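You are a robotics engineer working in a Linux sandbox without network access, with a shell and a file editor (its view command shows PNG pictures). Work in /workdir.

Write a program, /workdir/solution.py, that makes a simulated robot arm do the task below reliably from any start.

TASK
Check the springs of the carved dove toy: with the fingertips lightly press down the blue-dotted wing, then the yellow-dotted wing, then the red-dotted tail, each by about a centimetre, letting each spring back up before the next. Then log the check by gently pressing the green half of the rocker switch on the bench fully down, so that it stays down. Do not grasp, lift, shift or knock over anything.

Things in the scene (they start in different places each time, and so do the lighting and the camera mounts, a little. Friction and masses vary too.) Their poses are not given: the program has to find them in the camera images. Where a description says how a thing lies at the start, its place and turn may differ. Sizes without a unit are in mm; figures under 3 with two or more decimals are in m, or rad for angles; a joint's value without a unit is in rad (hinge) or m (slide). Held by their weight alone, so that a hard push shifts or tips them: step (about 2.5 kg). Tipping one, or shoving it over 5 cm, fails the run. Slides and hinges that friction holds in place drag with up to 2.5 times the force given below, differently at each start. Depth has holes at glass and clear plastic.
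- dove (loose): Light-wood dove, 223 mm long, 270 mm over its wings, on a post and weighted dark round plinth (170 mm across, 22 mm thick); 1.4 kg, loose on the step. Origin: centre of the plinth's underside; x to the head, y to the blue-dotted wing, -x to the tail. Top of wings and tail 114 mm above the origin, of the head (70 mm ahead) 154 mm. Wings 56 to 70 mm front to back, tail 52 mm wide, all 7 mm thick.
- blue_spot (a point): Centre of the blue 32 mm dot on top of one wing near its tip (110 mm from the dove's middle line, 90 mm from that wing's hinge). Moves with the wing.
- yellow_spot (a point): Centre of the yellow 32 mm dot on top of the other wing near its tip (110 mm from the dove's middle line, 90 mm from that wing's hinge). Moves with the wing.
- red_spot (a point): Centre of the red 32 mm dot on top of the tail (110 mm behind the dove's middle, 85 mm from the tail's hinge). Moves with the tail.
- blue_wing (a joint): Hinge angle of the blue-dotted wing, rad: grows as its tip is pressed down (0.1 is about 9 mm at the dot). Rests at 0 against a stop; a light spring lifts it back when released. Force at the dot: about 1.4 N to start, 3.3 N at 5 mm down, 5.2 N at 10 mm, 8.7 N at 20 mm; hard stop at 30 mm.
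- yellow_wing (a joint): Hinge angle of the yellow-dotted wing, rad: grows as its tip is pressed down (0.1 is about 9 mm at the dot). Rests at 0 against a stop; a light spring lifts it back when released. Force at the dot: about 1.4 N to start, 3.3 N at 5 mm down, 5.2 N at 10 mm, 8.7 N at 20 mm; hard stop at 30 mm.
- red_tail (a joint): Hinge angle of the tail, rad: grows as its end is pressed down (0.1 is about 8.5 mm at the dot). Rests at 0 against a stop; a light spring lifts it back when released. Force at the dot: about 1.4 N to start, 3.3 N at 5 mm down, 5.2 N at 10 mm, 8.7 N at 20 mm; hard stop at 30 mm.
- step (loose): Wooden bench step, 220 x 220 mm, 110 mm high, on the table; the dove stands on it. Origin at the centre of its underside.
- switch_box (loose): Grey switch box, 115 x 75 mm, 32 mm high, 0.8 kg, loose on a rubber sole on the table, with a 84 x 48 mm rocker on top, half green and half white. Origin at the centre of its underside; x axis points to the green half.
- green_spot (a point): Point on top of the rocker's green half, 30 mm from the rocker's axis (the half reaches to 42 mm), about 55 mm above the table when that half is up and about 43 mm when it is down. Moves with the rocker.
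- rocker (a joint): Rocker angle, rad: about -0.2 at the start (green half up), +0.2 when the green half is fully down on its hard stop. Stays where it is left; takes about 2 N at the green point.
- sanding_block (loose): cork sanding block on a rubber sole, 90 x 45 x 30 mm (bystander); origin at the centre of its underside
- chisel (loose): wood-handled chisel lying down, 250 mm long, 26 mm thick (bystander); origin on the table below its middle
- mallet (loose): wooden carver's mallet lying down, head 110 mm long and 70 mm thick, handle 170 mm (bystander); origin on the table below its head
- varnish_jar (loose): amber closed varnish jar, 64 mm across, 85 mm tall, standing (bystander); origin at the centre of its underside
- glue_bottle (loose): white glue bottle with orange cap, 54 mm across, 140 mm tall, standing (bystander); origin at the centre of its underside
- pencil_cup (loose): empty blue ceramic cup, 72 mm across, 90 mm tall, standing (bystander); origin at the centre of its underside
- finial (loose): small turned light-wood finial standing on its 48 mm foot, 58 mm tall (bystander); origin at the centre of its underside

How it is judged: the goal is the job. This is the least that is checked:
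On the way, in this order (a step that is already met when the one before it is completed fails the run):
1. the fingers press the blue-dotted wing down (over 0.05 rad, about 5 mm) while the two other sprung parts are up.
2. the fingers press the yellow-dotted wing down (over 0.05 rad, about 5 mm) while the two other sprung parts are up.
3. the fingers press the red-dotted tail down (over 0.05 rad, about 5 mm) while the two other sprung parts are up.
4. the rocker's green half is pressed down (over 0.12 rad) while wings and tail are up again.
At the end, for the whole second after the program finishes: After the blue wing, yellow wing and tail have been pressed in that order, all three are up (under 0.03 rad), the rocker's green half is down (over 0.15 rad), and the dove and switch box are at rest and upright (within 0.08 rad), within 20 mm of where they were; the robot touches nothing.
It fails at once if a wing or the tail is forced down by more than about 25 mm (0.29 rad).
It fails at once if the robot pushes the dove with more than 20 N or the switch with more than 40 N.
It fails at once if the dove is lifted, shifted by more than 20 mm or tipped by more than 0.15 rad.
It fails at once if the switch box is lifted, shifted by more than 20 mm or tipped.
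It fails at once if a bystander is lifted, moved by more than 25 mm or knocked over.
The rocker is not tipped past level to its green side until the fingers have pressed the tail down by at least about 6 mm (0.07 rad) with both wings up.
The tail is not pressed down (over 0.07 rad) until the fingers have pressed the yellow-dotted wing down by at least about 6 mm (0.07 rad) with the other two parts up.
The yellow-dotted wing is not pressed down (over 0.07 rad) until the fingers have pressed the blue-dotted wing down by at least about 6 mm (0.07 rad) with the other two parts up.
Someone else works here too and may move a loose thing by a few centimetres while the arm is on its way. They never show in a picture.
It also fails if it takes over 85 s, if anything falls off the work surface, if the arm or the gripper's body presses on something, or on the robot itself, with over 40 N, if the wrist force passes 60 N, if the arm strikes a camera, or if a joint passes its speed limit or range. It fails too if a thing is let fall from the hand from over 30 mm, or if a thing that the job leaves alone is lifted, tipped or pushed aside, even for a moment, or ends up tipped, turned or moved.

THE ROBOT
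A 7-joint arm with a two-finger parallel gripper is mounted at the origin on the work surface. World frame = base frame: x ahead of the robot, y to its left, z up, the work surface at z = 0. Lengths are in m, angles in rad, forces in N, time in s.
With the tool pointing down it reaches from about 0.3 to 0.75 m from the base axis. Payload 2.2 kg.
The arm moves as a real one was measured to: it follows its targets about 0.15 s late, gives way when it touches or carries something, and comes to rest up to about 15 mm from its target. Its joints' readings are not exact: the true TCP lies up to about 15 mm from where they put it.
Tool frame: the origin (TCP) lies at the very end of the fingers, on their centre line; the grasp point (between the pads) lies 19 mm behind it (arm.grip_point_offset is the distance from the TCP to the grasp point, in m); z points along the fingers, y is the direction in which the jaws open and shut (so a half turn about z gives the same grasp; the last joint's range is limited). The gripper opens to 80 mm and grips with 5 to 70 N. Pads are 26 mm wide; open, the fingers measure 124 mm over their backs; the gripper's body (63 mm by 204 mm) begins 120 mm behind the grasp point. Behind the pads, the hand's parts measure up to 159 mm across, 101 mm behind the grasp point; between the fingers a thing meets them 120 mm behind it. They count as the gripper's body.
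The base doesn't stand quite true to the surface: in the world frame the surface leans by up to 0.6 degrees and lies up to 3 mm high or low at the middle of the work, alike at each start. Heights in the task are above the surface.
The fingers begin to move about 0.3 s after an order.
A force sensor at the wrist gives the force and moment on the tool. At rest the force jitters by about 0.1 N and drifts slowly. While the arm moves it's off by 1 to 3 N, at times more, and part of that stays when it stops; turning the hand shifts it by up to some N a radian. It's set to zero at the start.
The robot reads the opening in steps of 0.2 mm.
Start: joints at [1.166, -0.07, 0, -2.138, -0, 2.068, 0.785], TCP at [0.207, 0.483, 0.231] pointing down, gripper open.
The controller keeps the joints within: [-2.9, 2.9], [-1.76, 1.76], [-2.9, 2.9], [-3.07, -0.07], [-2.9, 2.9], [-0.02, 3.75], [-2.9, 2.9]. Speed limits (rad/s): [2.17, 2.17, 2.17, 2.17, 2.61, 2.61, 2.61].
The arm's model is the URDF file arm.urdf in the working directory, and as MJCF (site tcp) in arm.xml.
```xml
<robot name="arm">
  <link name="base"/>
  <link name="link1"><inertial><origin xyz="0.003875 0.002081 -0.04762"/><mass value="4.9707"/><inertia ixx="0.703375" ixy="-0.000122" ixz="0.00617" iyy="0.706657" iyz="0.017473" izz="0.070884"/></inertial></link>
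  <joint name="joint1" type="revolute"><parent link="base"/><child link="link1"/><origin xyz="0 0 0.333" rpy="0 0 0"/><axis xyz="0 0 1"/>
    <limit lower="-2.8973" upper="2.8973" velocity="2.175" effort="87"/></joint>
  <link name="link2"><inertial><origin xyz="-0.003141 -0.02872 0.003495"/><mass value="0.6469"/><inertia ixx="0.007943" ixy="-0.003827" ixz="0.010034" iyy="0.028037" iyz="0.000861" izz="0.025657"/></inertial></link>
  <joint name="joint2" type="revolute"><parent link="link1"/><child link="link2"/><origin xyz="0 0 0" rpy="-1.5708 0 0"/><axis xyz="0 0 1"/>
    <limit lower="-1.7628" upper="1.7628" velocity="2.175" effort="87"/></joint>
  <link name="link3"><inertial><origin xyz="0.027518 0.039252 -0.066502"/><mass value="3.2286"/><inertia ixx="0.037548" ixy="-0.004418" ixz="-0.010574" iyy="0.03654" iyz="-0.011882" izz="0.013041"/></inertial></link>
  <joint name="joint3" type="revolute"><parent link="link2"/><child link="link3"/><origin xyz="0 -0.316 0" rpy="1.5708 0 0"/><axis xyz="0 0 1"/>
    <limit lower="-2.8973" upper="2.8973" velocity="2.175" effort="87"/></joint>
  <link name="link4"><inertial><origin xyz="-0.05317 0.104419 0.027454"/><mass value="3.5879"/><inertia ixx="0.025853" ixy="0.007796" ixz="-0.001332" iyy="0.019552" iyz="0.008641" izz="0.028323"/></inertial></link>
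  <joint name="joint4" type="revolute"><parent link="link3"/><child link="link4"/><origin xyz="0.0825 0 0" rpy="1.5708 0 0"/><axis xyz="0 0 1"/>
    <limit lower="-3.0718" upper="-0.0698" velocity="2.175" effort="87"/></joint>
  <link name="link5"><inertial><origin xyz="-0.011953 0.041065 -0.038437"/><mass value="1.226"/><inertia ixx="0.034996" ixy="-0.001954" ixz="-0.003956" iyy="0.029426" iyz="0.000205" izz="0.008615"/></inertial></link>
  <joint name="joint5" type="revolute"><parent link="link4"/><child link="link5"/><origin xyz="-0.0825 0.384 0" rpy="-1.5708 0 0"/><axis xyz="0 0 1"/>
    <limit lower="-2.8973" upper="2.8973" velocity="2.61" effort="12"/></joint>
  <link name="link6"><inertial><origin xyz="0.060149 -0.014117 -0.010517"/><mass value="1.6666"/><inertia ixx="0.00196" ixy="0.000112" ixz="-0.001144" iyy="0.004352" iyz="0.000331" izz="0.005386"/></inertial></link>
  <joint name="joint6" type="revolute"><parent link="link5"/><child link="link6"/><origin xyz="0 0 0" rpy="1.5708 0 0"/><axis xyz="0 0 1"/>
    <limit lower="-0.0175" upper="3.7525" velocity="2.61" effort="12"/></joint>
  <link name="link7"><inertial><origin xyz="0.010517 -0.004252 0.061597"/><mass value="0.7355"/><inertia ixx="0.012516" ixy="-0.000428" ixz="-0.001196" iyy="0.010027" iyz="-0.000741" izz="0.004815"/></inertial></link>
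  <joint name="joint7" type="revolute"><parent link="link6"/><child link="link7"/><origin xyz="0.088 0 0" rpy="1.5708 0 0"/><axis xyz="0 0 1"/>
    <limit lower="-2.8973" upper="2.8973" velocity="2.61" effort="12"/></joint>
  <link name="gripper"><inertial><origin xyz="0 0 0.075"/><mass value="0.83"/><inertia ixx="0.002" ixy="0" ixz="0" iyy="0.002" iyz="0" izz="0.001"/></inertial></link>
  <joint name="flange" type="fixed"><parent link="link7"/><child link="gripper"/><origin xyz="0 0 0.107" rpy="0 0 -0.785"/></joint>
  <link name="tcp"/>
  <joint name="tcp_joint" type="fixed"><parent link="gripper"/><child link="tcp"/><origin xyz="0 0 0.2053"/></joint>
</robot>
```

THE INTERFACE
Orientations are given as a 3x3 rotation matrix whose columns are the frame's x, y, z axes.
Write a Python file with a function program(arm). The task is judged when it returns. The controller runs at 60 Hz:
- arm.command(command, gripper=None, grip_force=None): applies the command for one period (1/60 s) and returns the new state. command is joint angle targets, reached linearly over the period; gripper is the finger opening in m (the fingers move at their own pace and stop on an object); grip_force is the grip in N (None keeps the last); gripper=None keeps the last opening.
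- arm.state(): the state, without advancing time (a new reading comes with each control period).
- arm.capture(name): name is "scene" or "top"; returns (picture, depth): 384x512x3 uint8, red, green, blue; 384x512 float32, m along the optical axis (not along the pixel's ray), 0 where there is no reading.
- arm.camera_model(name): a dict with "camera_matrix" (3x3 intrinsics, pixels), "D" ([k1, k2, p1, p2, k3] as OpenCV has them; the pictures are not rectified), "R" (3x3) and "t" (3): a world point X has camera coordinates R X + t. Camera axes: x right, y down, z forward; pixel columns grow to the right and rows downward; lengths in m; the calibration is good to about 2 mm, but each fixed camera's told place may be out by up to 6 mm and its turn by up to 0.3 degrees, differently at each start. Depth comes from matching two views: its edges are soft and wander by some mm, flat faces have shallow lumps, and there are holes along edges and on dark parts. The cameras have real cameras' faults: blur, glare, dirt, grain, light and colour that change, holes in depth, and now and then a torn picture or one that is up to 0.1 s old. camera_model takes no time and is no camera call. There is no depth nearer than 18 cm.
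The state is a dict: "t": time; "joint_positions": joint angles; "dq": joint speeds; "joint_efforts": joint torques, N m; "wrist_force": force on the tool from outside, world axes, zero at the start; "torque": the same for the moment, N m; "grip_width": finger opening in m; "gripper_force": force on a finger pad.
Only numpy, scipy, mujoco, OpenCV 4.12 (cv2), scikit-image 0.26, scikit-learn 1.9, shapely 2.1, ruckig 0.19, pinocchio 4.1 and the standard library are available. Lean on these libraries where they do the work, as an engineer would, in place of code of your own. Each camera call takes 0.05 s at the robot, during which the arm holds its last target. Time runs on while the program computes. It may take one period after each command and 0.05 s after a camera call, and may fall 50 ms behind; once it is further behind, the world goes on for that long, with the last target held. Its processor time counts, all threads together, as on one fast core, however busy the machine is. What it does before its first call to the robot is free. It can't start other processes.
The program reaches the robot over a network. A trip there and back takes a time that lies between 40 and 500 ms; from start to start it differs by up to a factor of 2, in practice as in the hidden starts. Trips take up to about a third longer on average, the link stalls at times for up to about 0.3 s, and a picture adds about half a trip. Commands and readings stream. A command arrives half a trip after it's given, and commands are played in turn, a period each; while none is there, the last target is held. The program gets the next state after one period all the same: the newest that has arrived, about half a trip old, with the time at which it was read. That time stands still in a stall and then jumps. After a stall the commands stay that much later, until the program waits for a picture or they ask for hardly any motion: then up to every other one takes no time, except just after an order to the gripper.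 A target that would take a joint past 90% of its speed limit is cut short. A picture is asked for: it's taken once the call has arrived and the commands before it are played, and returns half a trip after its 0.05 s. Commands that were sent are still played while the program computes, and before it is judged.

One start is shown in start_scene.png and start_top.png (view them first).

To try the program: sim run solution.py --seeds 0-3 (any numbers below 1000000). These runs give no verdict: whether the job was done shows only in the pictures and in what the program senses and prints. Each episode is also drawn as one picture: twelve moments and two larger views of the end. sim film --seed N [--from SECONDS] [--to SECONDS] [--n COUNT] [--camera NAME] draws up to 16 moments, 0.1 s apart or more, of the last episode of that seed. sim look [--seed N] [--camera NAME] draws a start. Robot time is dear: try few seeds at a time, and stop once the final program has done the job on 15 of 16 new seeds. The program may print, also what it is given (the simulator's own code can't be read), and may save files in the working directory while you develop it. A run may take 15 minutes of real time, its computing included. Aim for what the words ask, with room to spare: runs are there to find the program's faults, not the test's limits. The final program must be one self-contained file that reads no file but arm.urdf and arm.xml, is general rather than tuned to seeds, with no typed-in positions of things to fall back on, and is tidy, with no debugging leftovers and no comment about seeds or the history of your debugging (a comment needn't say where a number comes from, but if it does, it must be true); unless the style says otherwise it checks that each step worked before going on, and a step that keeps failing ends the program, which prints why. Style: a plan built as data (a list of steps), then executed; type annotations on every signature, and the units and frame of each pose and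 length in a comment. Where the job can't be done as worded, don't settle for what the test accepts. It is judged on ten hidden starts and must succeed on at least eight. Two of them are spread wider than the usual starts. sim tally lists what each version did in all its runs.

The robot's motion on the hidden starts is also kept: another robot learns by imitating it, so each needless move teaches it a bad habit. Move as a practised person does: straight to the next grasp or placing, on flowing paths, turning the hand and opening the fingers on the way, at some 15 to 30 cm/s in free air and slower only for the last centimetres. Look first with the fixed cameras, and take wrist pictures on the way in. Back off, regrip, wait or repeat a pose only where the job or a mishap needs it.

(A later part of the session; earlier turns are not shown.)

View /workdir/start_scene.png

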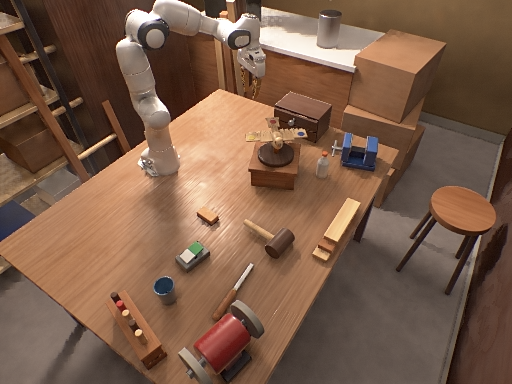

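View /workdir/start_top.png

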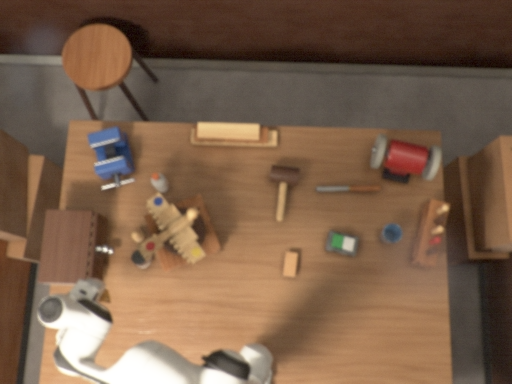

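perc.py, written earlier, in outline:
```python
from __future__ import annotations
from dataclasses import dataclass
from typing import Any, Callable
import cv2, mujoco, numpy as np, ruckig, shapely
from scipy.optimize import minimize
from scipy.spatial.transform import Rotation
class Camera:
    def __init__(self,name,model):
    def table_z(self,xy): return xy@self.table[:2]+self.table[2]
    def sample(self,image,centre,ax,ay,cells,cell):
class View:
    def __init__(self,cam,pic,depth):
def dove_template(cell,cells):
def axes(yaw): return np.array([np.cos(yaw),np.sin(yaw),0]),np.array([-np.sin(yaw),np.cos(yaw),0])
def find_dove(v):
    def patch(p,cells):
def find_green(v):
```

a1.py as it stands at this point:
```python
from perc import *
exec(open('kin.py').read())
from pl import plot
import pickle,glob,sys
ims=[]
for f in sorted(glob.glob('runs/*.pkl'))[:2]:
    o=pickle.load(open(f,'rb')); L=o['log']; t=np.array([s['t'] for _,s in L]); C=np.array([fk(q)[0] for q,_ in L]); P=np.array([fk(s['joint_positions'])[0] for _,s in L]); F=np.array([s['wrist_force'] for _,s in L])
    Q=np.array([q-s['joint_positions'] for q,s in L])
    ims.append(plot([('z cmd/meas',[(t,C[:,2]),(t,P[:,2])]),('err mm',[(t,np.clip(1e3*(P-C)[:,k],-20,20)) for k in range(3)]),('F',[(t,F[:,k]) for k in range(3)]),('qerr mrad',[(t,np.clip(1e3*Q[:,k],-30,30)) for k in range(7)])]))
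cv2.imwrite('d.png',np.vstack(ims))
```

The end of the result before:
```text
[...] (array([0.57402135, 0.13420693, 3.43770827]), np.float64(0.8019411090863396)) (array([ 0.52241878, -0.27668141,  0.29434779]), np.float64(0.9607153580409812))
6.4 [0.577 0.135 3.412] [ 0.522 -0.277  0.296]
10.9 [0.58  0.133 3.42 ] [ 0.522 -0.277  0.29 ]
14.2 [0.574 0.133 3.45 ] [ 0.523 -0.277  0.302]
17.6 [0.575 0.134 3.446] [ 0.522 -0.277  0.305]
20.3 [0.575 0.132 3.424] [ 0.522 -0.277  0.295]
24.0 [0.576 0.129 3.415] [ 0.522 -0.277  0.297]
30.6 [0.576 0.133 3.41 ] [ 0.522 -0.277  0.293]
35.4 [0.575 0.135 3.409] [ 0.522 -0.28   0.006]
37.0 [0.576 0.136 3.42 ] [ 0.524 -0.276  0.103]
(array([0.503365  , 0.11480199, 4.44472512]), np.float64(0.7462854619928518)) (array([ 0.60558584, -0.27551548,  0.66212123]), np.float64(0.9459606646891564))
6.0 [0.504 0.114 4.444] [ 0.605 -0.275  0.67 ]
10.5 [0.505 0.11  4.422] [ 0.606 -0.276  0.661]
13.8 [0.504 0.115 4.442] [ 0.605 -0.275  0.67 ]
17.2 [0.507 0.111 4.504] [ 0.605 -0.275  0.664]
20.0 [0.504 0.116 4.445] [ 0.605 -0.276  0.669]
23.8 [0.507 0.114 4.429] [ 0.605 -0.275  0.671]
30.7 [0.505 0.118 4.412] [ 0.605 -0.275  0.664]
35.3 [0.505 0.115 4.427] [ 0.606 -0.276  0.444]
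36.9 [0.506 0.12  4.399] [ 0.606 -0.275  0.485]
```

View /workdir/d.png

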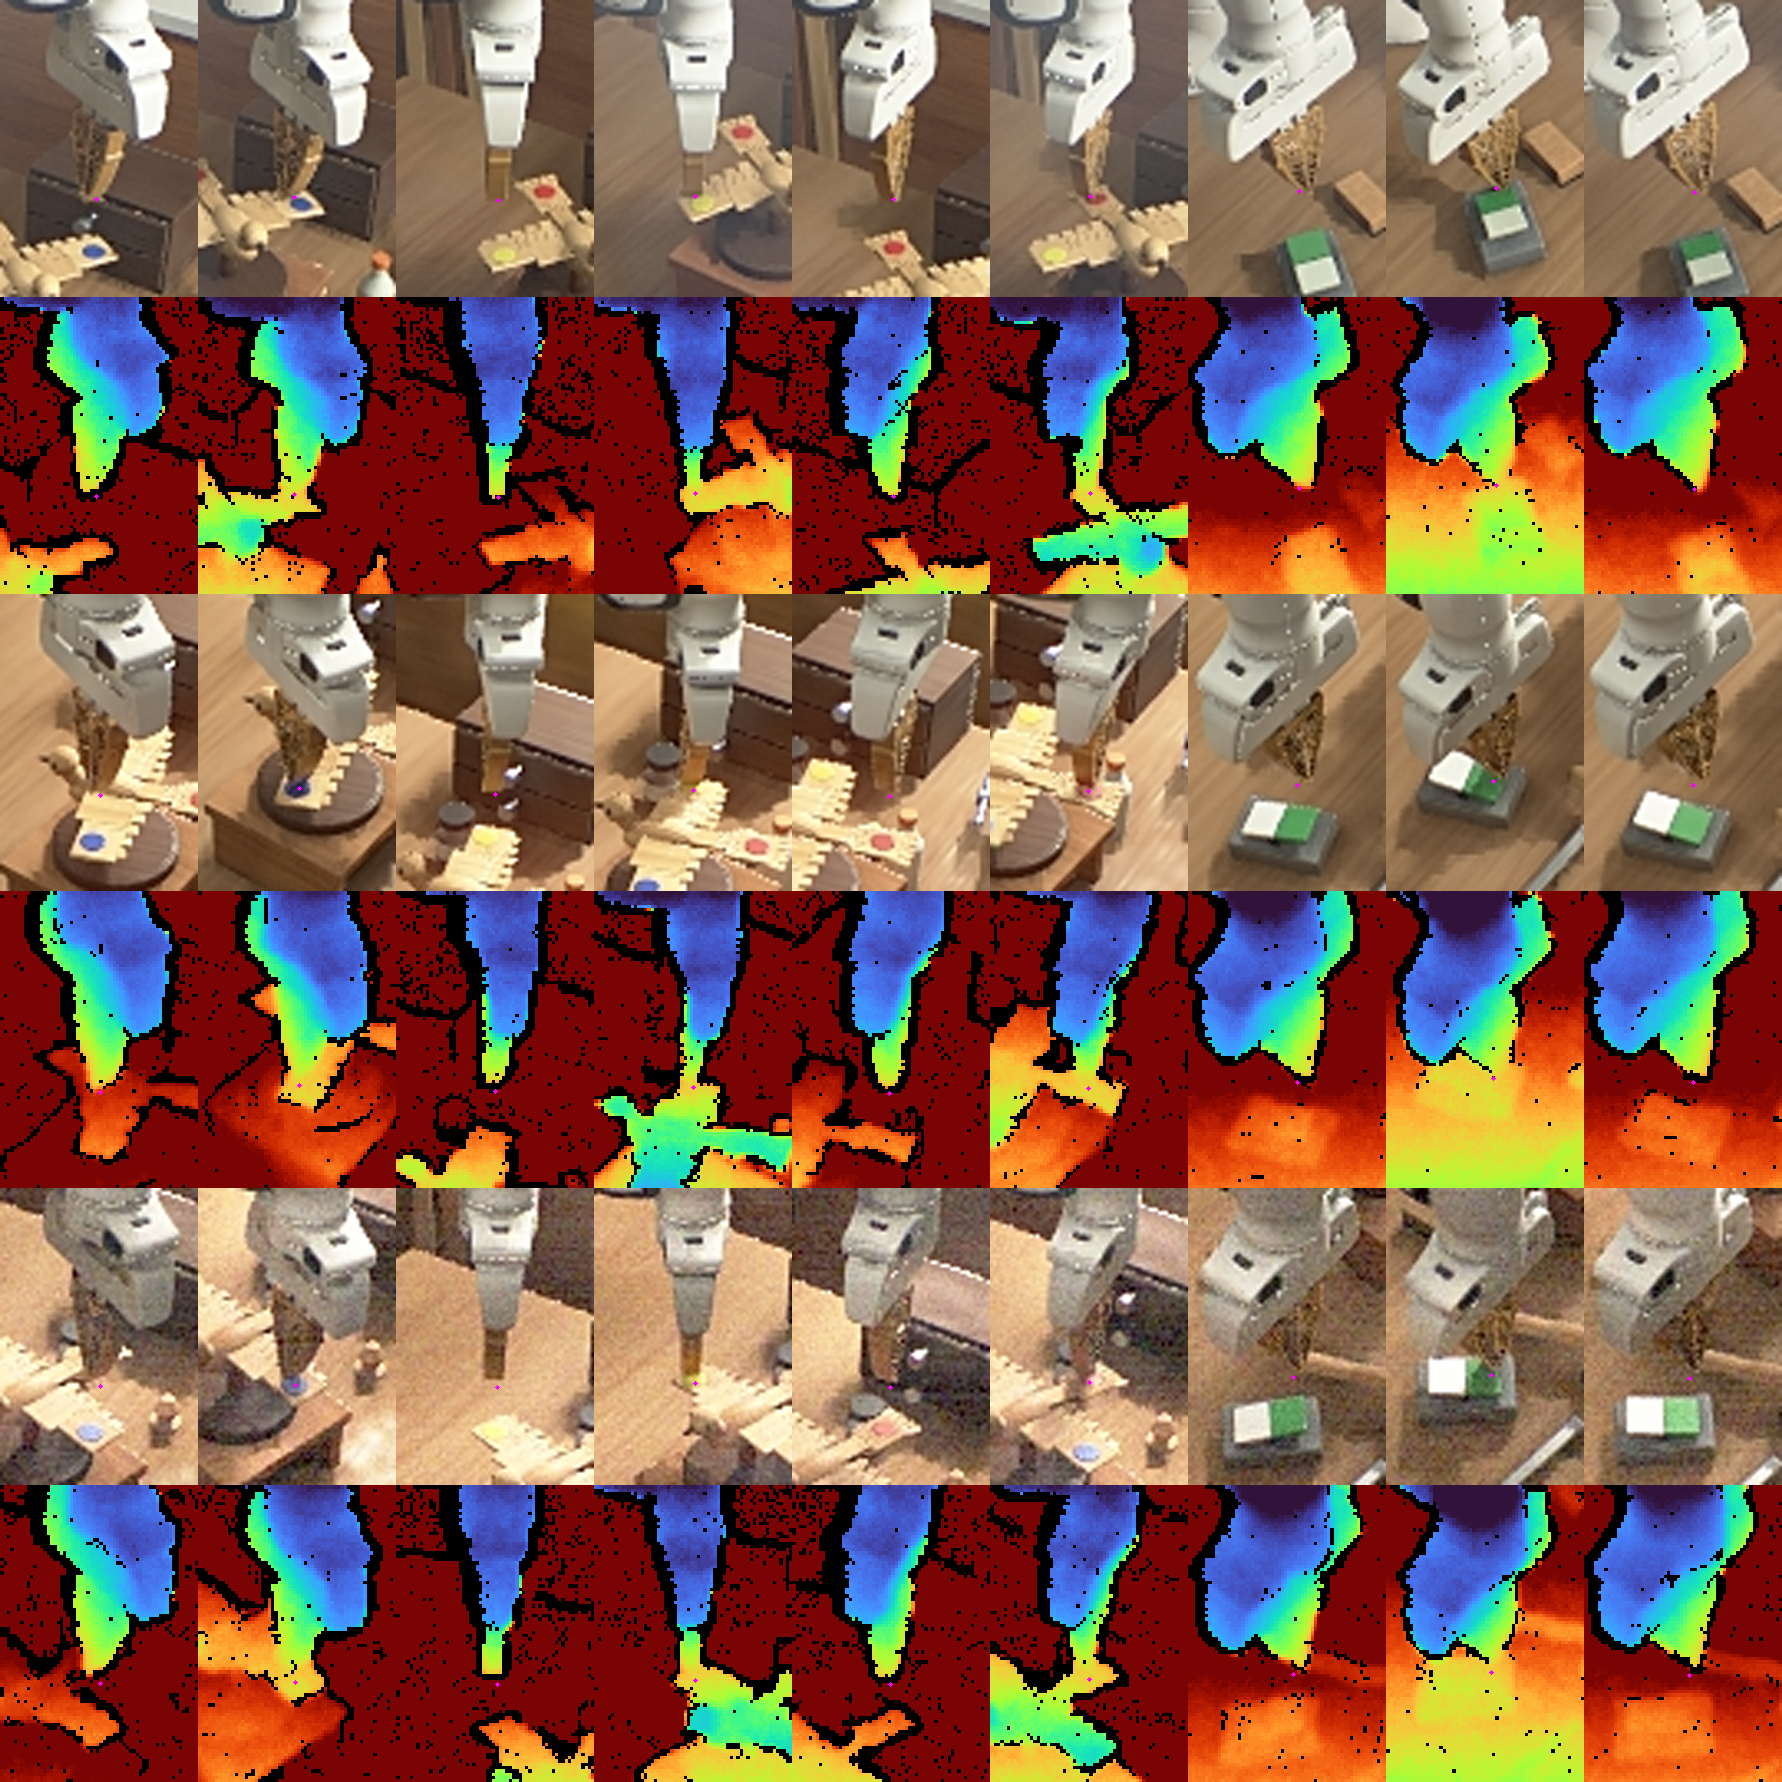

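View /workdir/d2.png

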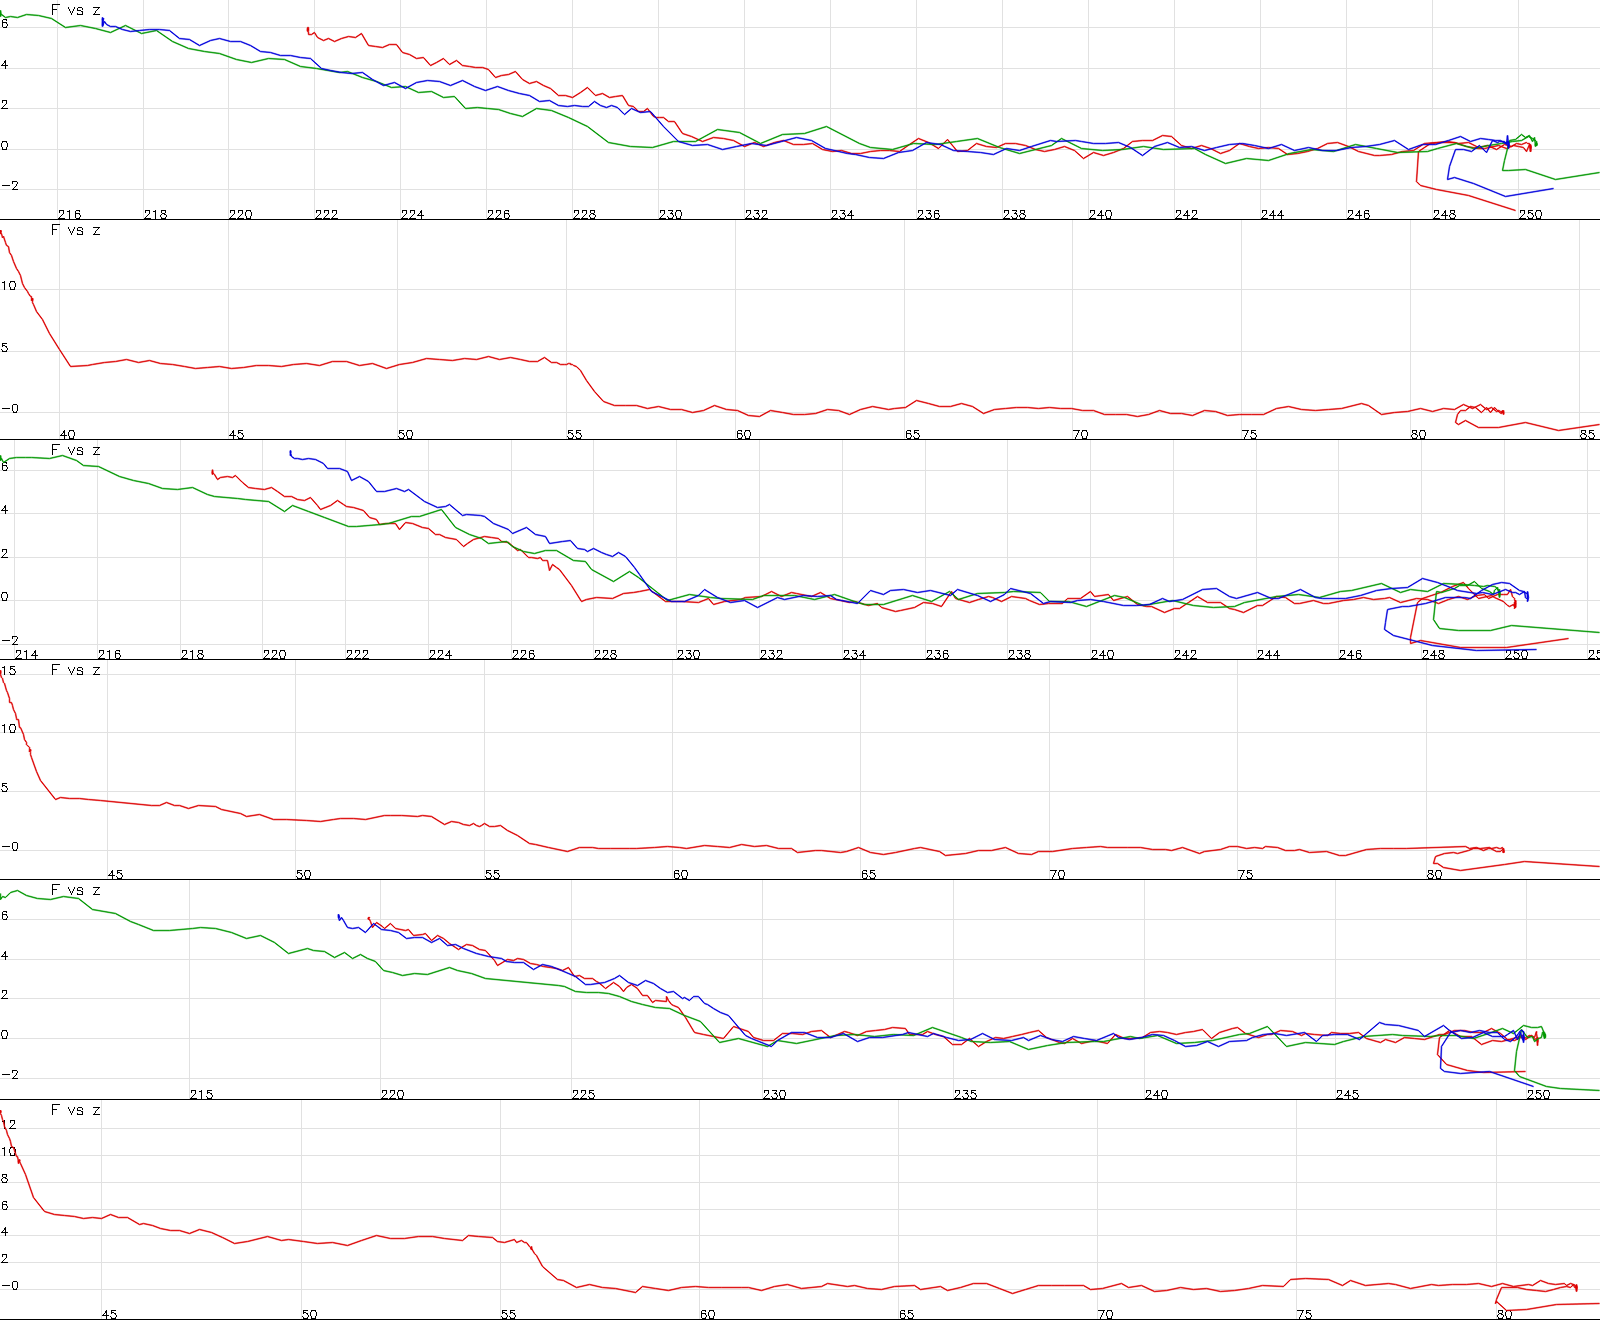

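```bash
cd /workdir; cat > a3.py <<'E'
from perc import *
exec(open('kin.py').read())
import pickle,glob,sys
from scipy.spatial import cKDTree
CL=[]
for f in sorted(glob.glob('runs/*.pkl'))[:3]:
    o=pickle.load(open(f,'rb')); cam=Camera('scene',o['m']['scene']); k=0; run=[]
    for n,(im,d),b,a,i in o['pics']:
        if n!='scene': continue
        v=View(cam,im,d)
        if i==0: continue
        k+=1
        if k%2==0: continue
        p,R=fk(a['joint_positions']); P=(v.points[v.valid]-p)@R
        s=(abs(P[:,0])<.07)&(abs(P[:,1])<.13)&(P[:,2]<.02)&(P[:,2]>-.30); run.append(P[s])
    CL.append(np.vstack(run))
def draw(P,a,b):
    im=np.full((700,560,3),255,np.uint8); im[::40]=220; im[:,::40]=220; im[:,280]=120
    u=(P[:,a]*2000+280).astype(int); v=(P[:,b]*2000+(640 if b==2 else 360)).astype(int); s=(u>=0)&(u<560)&(v>=0)&(v<700); im[v[s],u[s]]=0; im[640 if b==2 else 360]=120; return im
cv2.imwrite('d.png',np.vstack([np.hstack([draw(P,0,2),draw(P,1,2),draw(P[(P[:,2]<-.145)&(P[:,2]>-.195)],0,1)]) for P in CL]))
E
python a3.py
```

View /workdir/d.png

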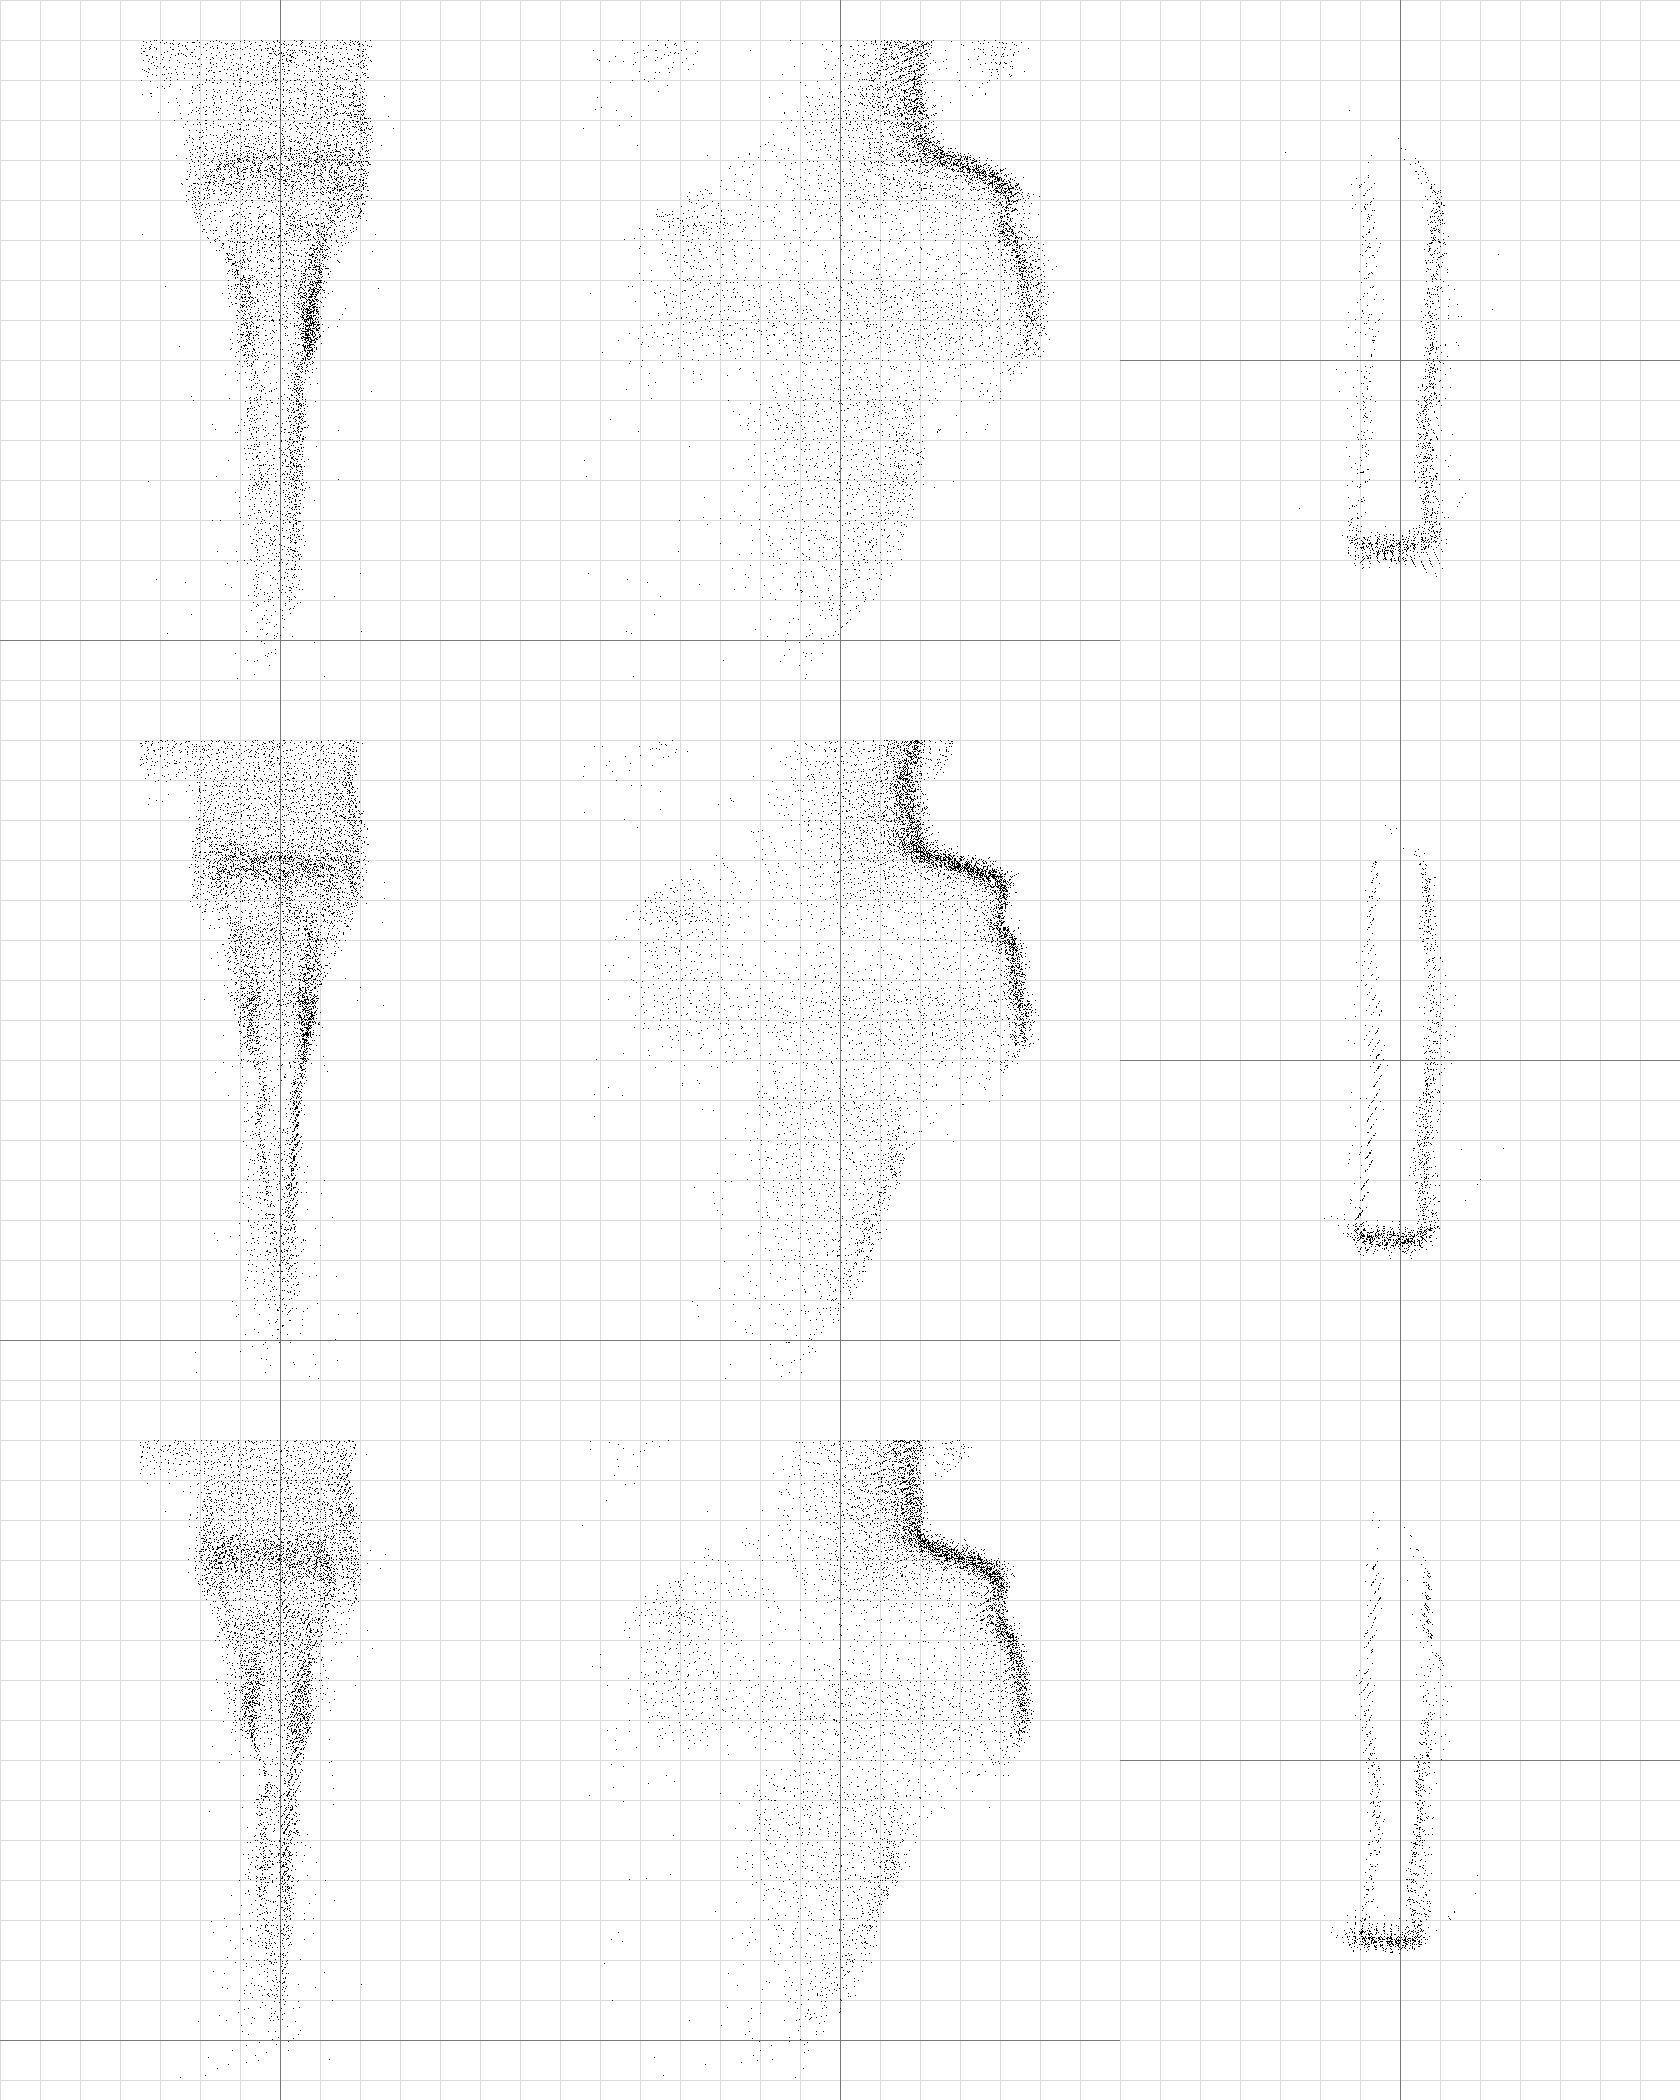

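```bash
cd /workdir; cat > e2.py <<'E'
def program(arm):
    arm.capture('scene')
    S={'q':np.array([1.166,-.07,0,-2.138,0,2.068,.785])}; p,R=fk(S['q']); S['x']=np.r_[p,np.arctan2(R[1,0],R[0,0])]
    def put(x):
        S['x']=x; S['q']=ik(x[:3],down(x[3]),S['q']); return arm.command(S['q'],0.0,20)
    def move(x,v=.3):
        a=S['x']; n=int(60*max(.5,1.6*np.linalg.norm(x[:3]-a[:3])/v,abs(x[3]-a[3])*1.2))
        for s in np.linspace(0,1,n): put(a+(x-a)*(10*s**3-15*s**4+6*s**5))
    move(S['x']+[0,0,.1,0])
    for yaw in np.linspace(2.9,-1.0,11):
        move(np.array([.48,.0,.34,yaw]))
        for _ in range(15): put(S['x'])
        arm.capture('scene')
E
cat perc.py kin.py e2.py rec.py > x.py; sim run x.py --seeds 3-4 | grep -E "seed|LOG"
cat > a4.py <<'E'
from perc import *
exec(open('kin.py').read())
import pickle,glob,sys
from scipy.optimize import least_squares
np.set_printoptions(precision=1,suppress=True,linewidth=200)
data=[]
for f in sorted(glob.glob('runs/*.pkl'))[3:5]:
    o=pickle.load(open(f,'rb')); cam=Camera('scene',o['m']['scene']); run=[]
    for n,(im,d),b,a,i in o['pics']:
        v=View(cam,im,d)
        if i==0: continue
        p,R=fk(a['joint_positions']); P=(v.points[v.valid]-p)@R
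        s=(abs(P[:,0])<.07)&(abs(P[:,1])<.13)&(P[:,2]<.02)&(P[:,2]>-.28); run.append((P[s],R))
    data.append(run)
pickle.dump(data,open('hand.pkl','wb'))
out=[]
for run in data:
    def res(e):
        r=[]
        for P,R in run:
            Q=P-np.r_[e[:2],0]@R; s=(Q[:,2]<-.15)&(Q[:,2]>-.18); Q=abs(Q[s]); r.append(np.maximum(Q[:,0]-e[2],Q[:,1]-e[3]))
        return np.concatenate(r)
    e=minimize(lambda e:np.minimum(abs(res(e)),.008).mean(),[0,0,.017,.1],method='Powell').x; print(e*1e3)
    out.append(np.vstack([P-np.r_[e[:2],0]@R for P,R in run]))
def draw(P,a,b):
    im=np.full((700,560,3),255,np.uint8); im[::40]=220; im[:,::40]=220; im[:,280]=120
    u=(P[:,a]*2000+280).astype(int); v=(P[:,b]*2000+(640 if b==2 else 360)).astype(int); s=(u>=0)&(u<560)&(v>=0)&(v<700); im[v[s],u[s]]=0; im[640 if b==2 else 360]=120; return im
cv2.imwrite('d.png',np.vstack([np.hstack([draw(P[abs(P[:,1])<.025],0,2),draw(P,1,2),draw(P[(P[:,2]<-.21)&(P[:,2]>-.23)],0,1)]) for P in out]))
E
python a4.py
```

View /workdir/d.png

```text
seed 3: ran (15.37 s, 0.05 s of it while the program computed)
    LOG runs/r1799214471523228212.pkl
seed 4: ran (15.36 s, 0.05 s of it while the program computed)
    LOG runs/r1799214471710596892.pkl
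seed 3 drawn, picture: /workdir/pics/film_19_3.png
seed 4 drawn, picture: /workdir/pics/film_19_4.png
[-6.7  3.9 18.6 97.9]
[-5.9 -0.5 17.1 97.3]
```

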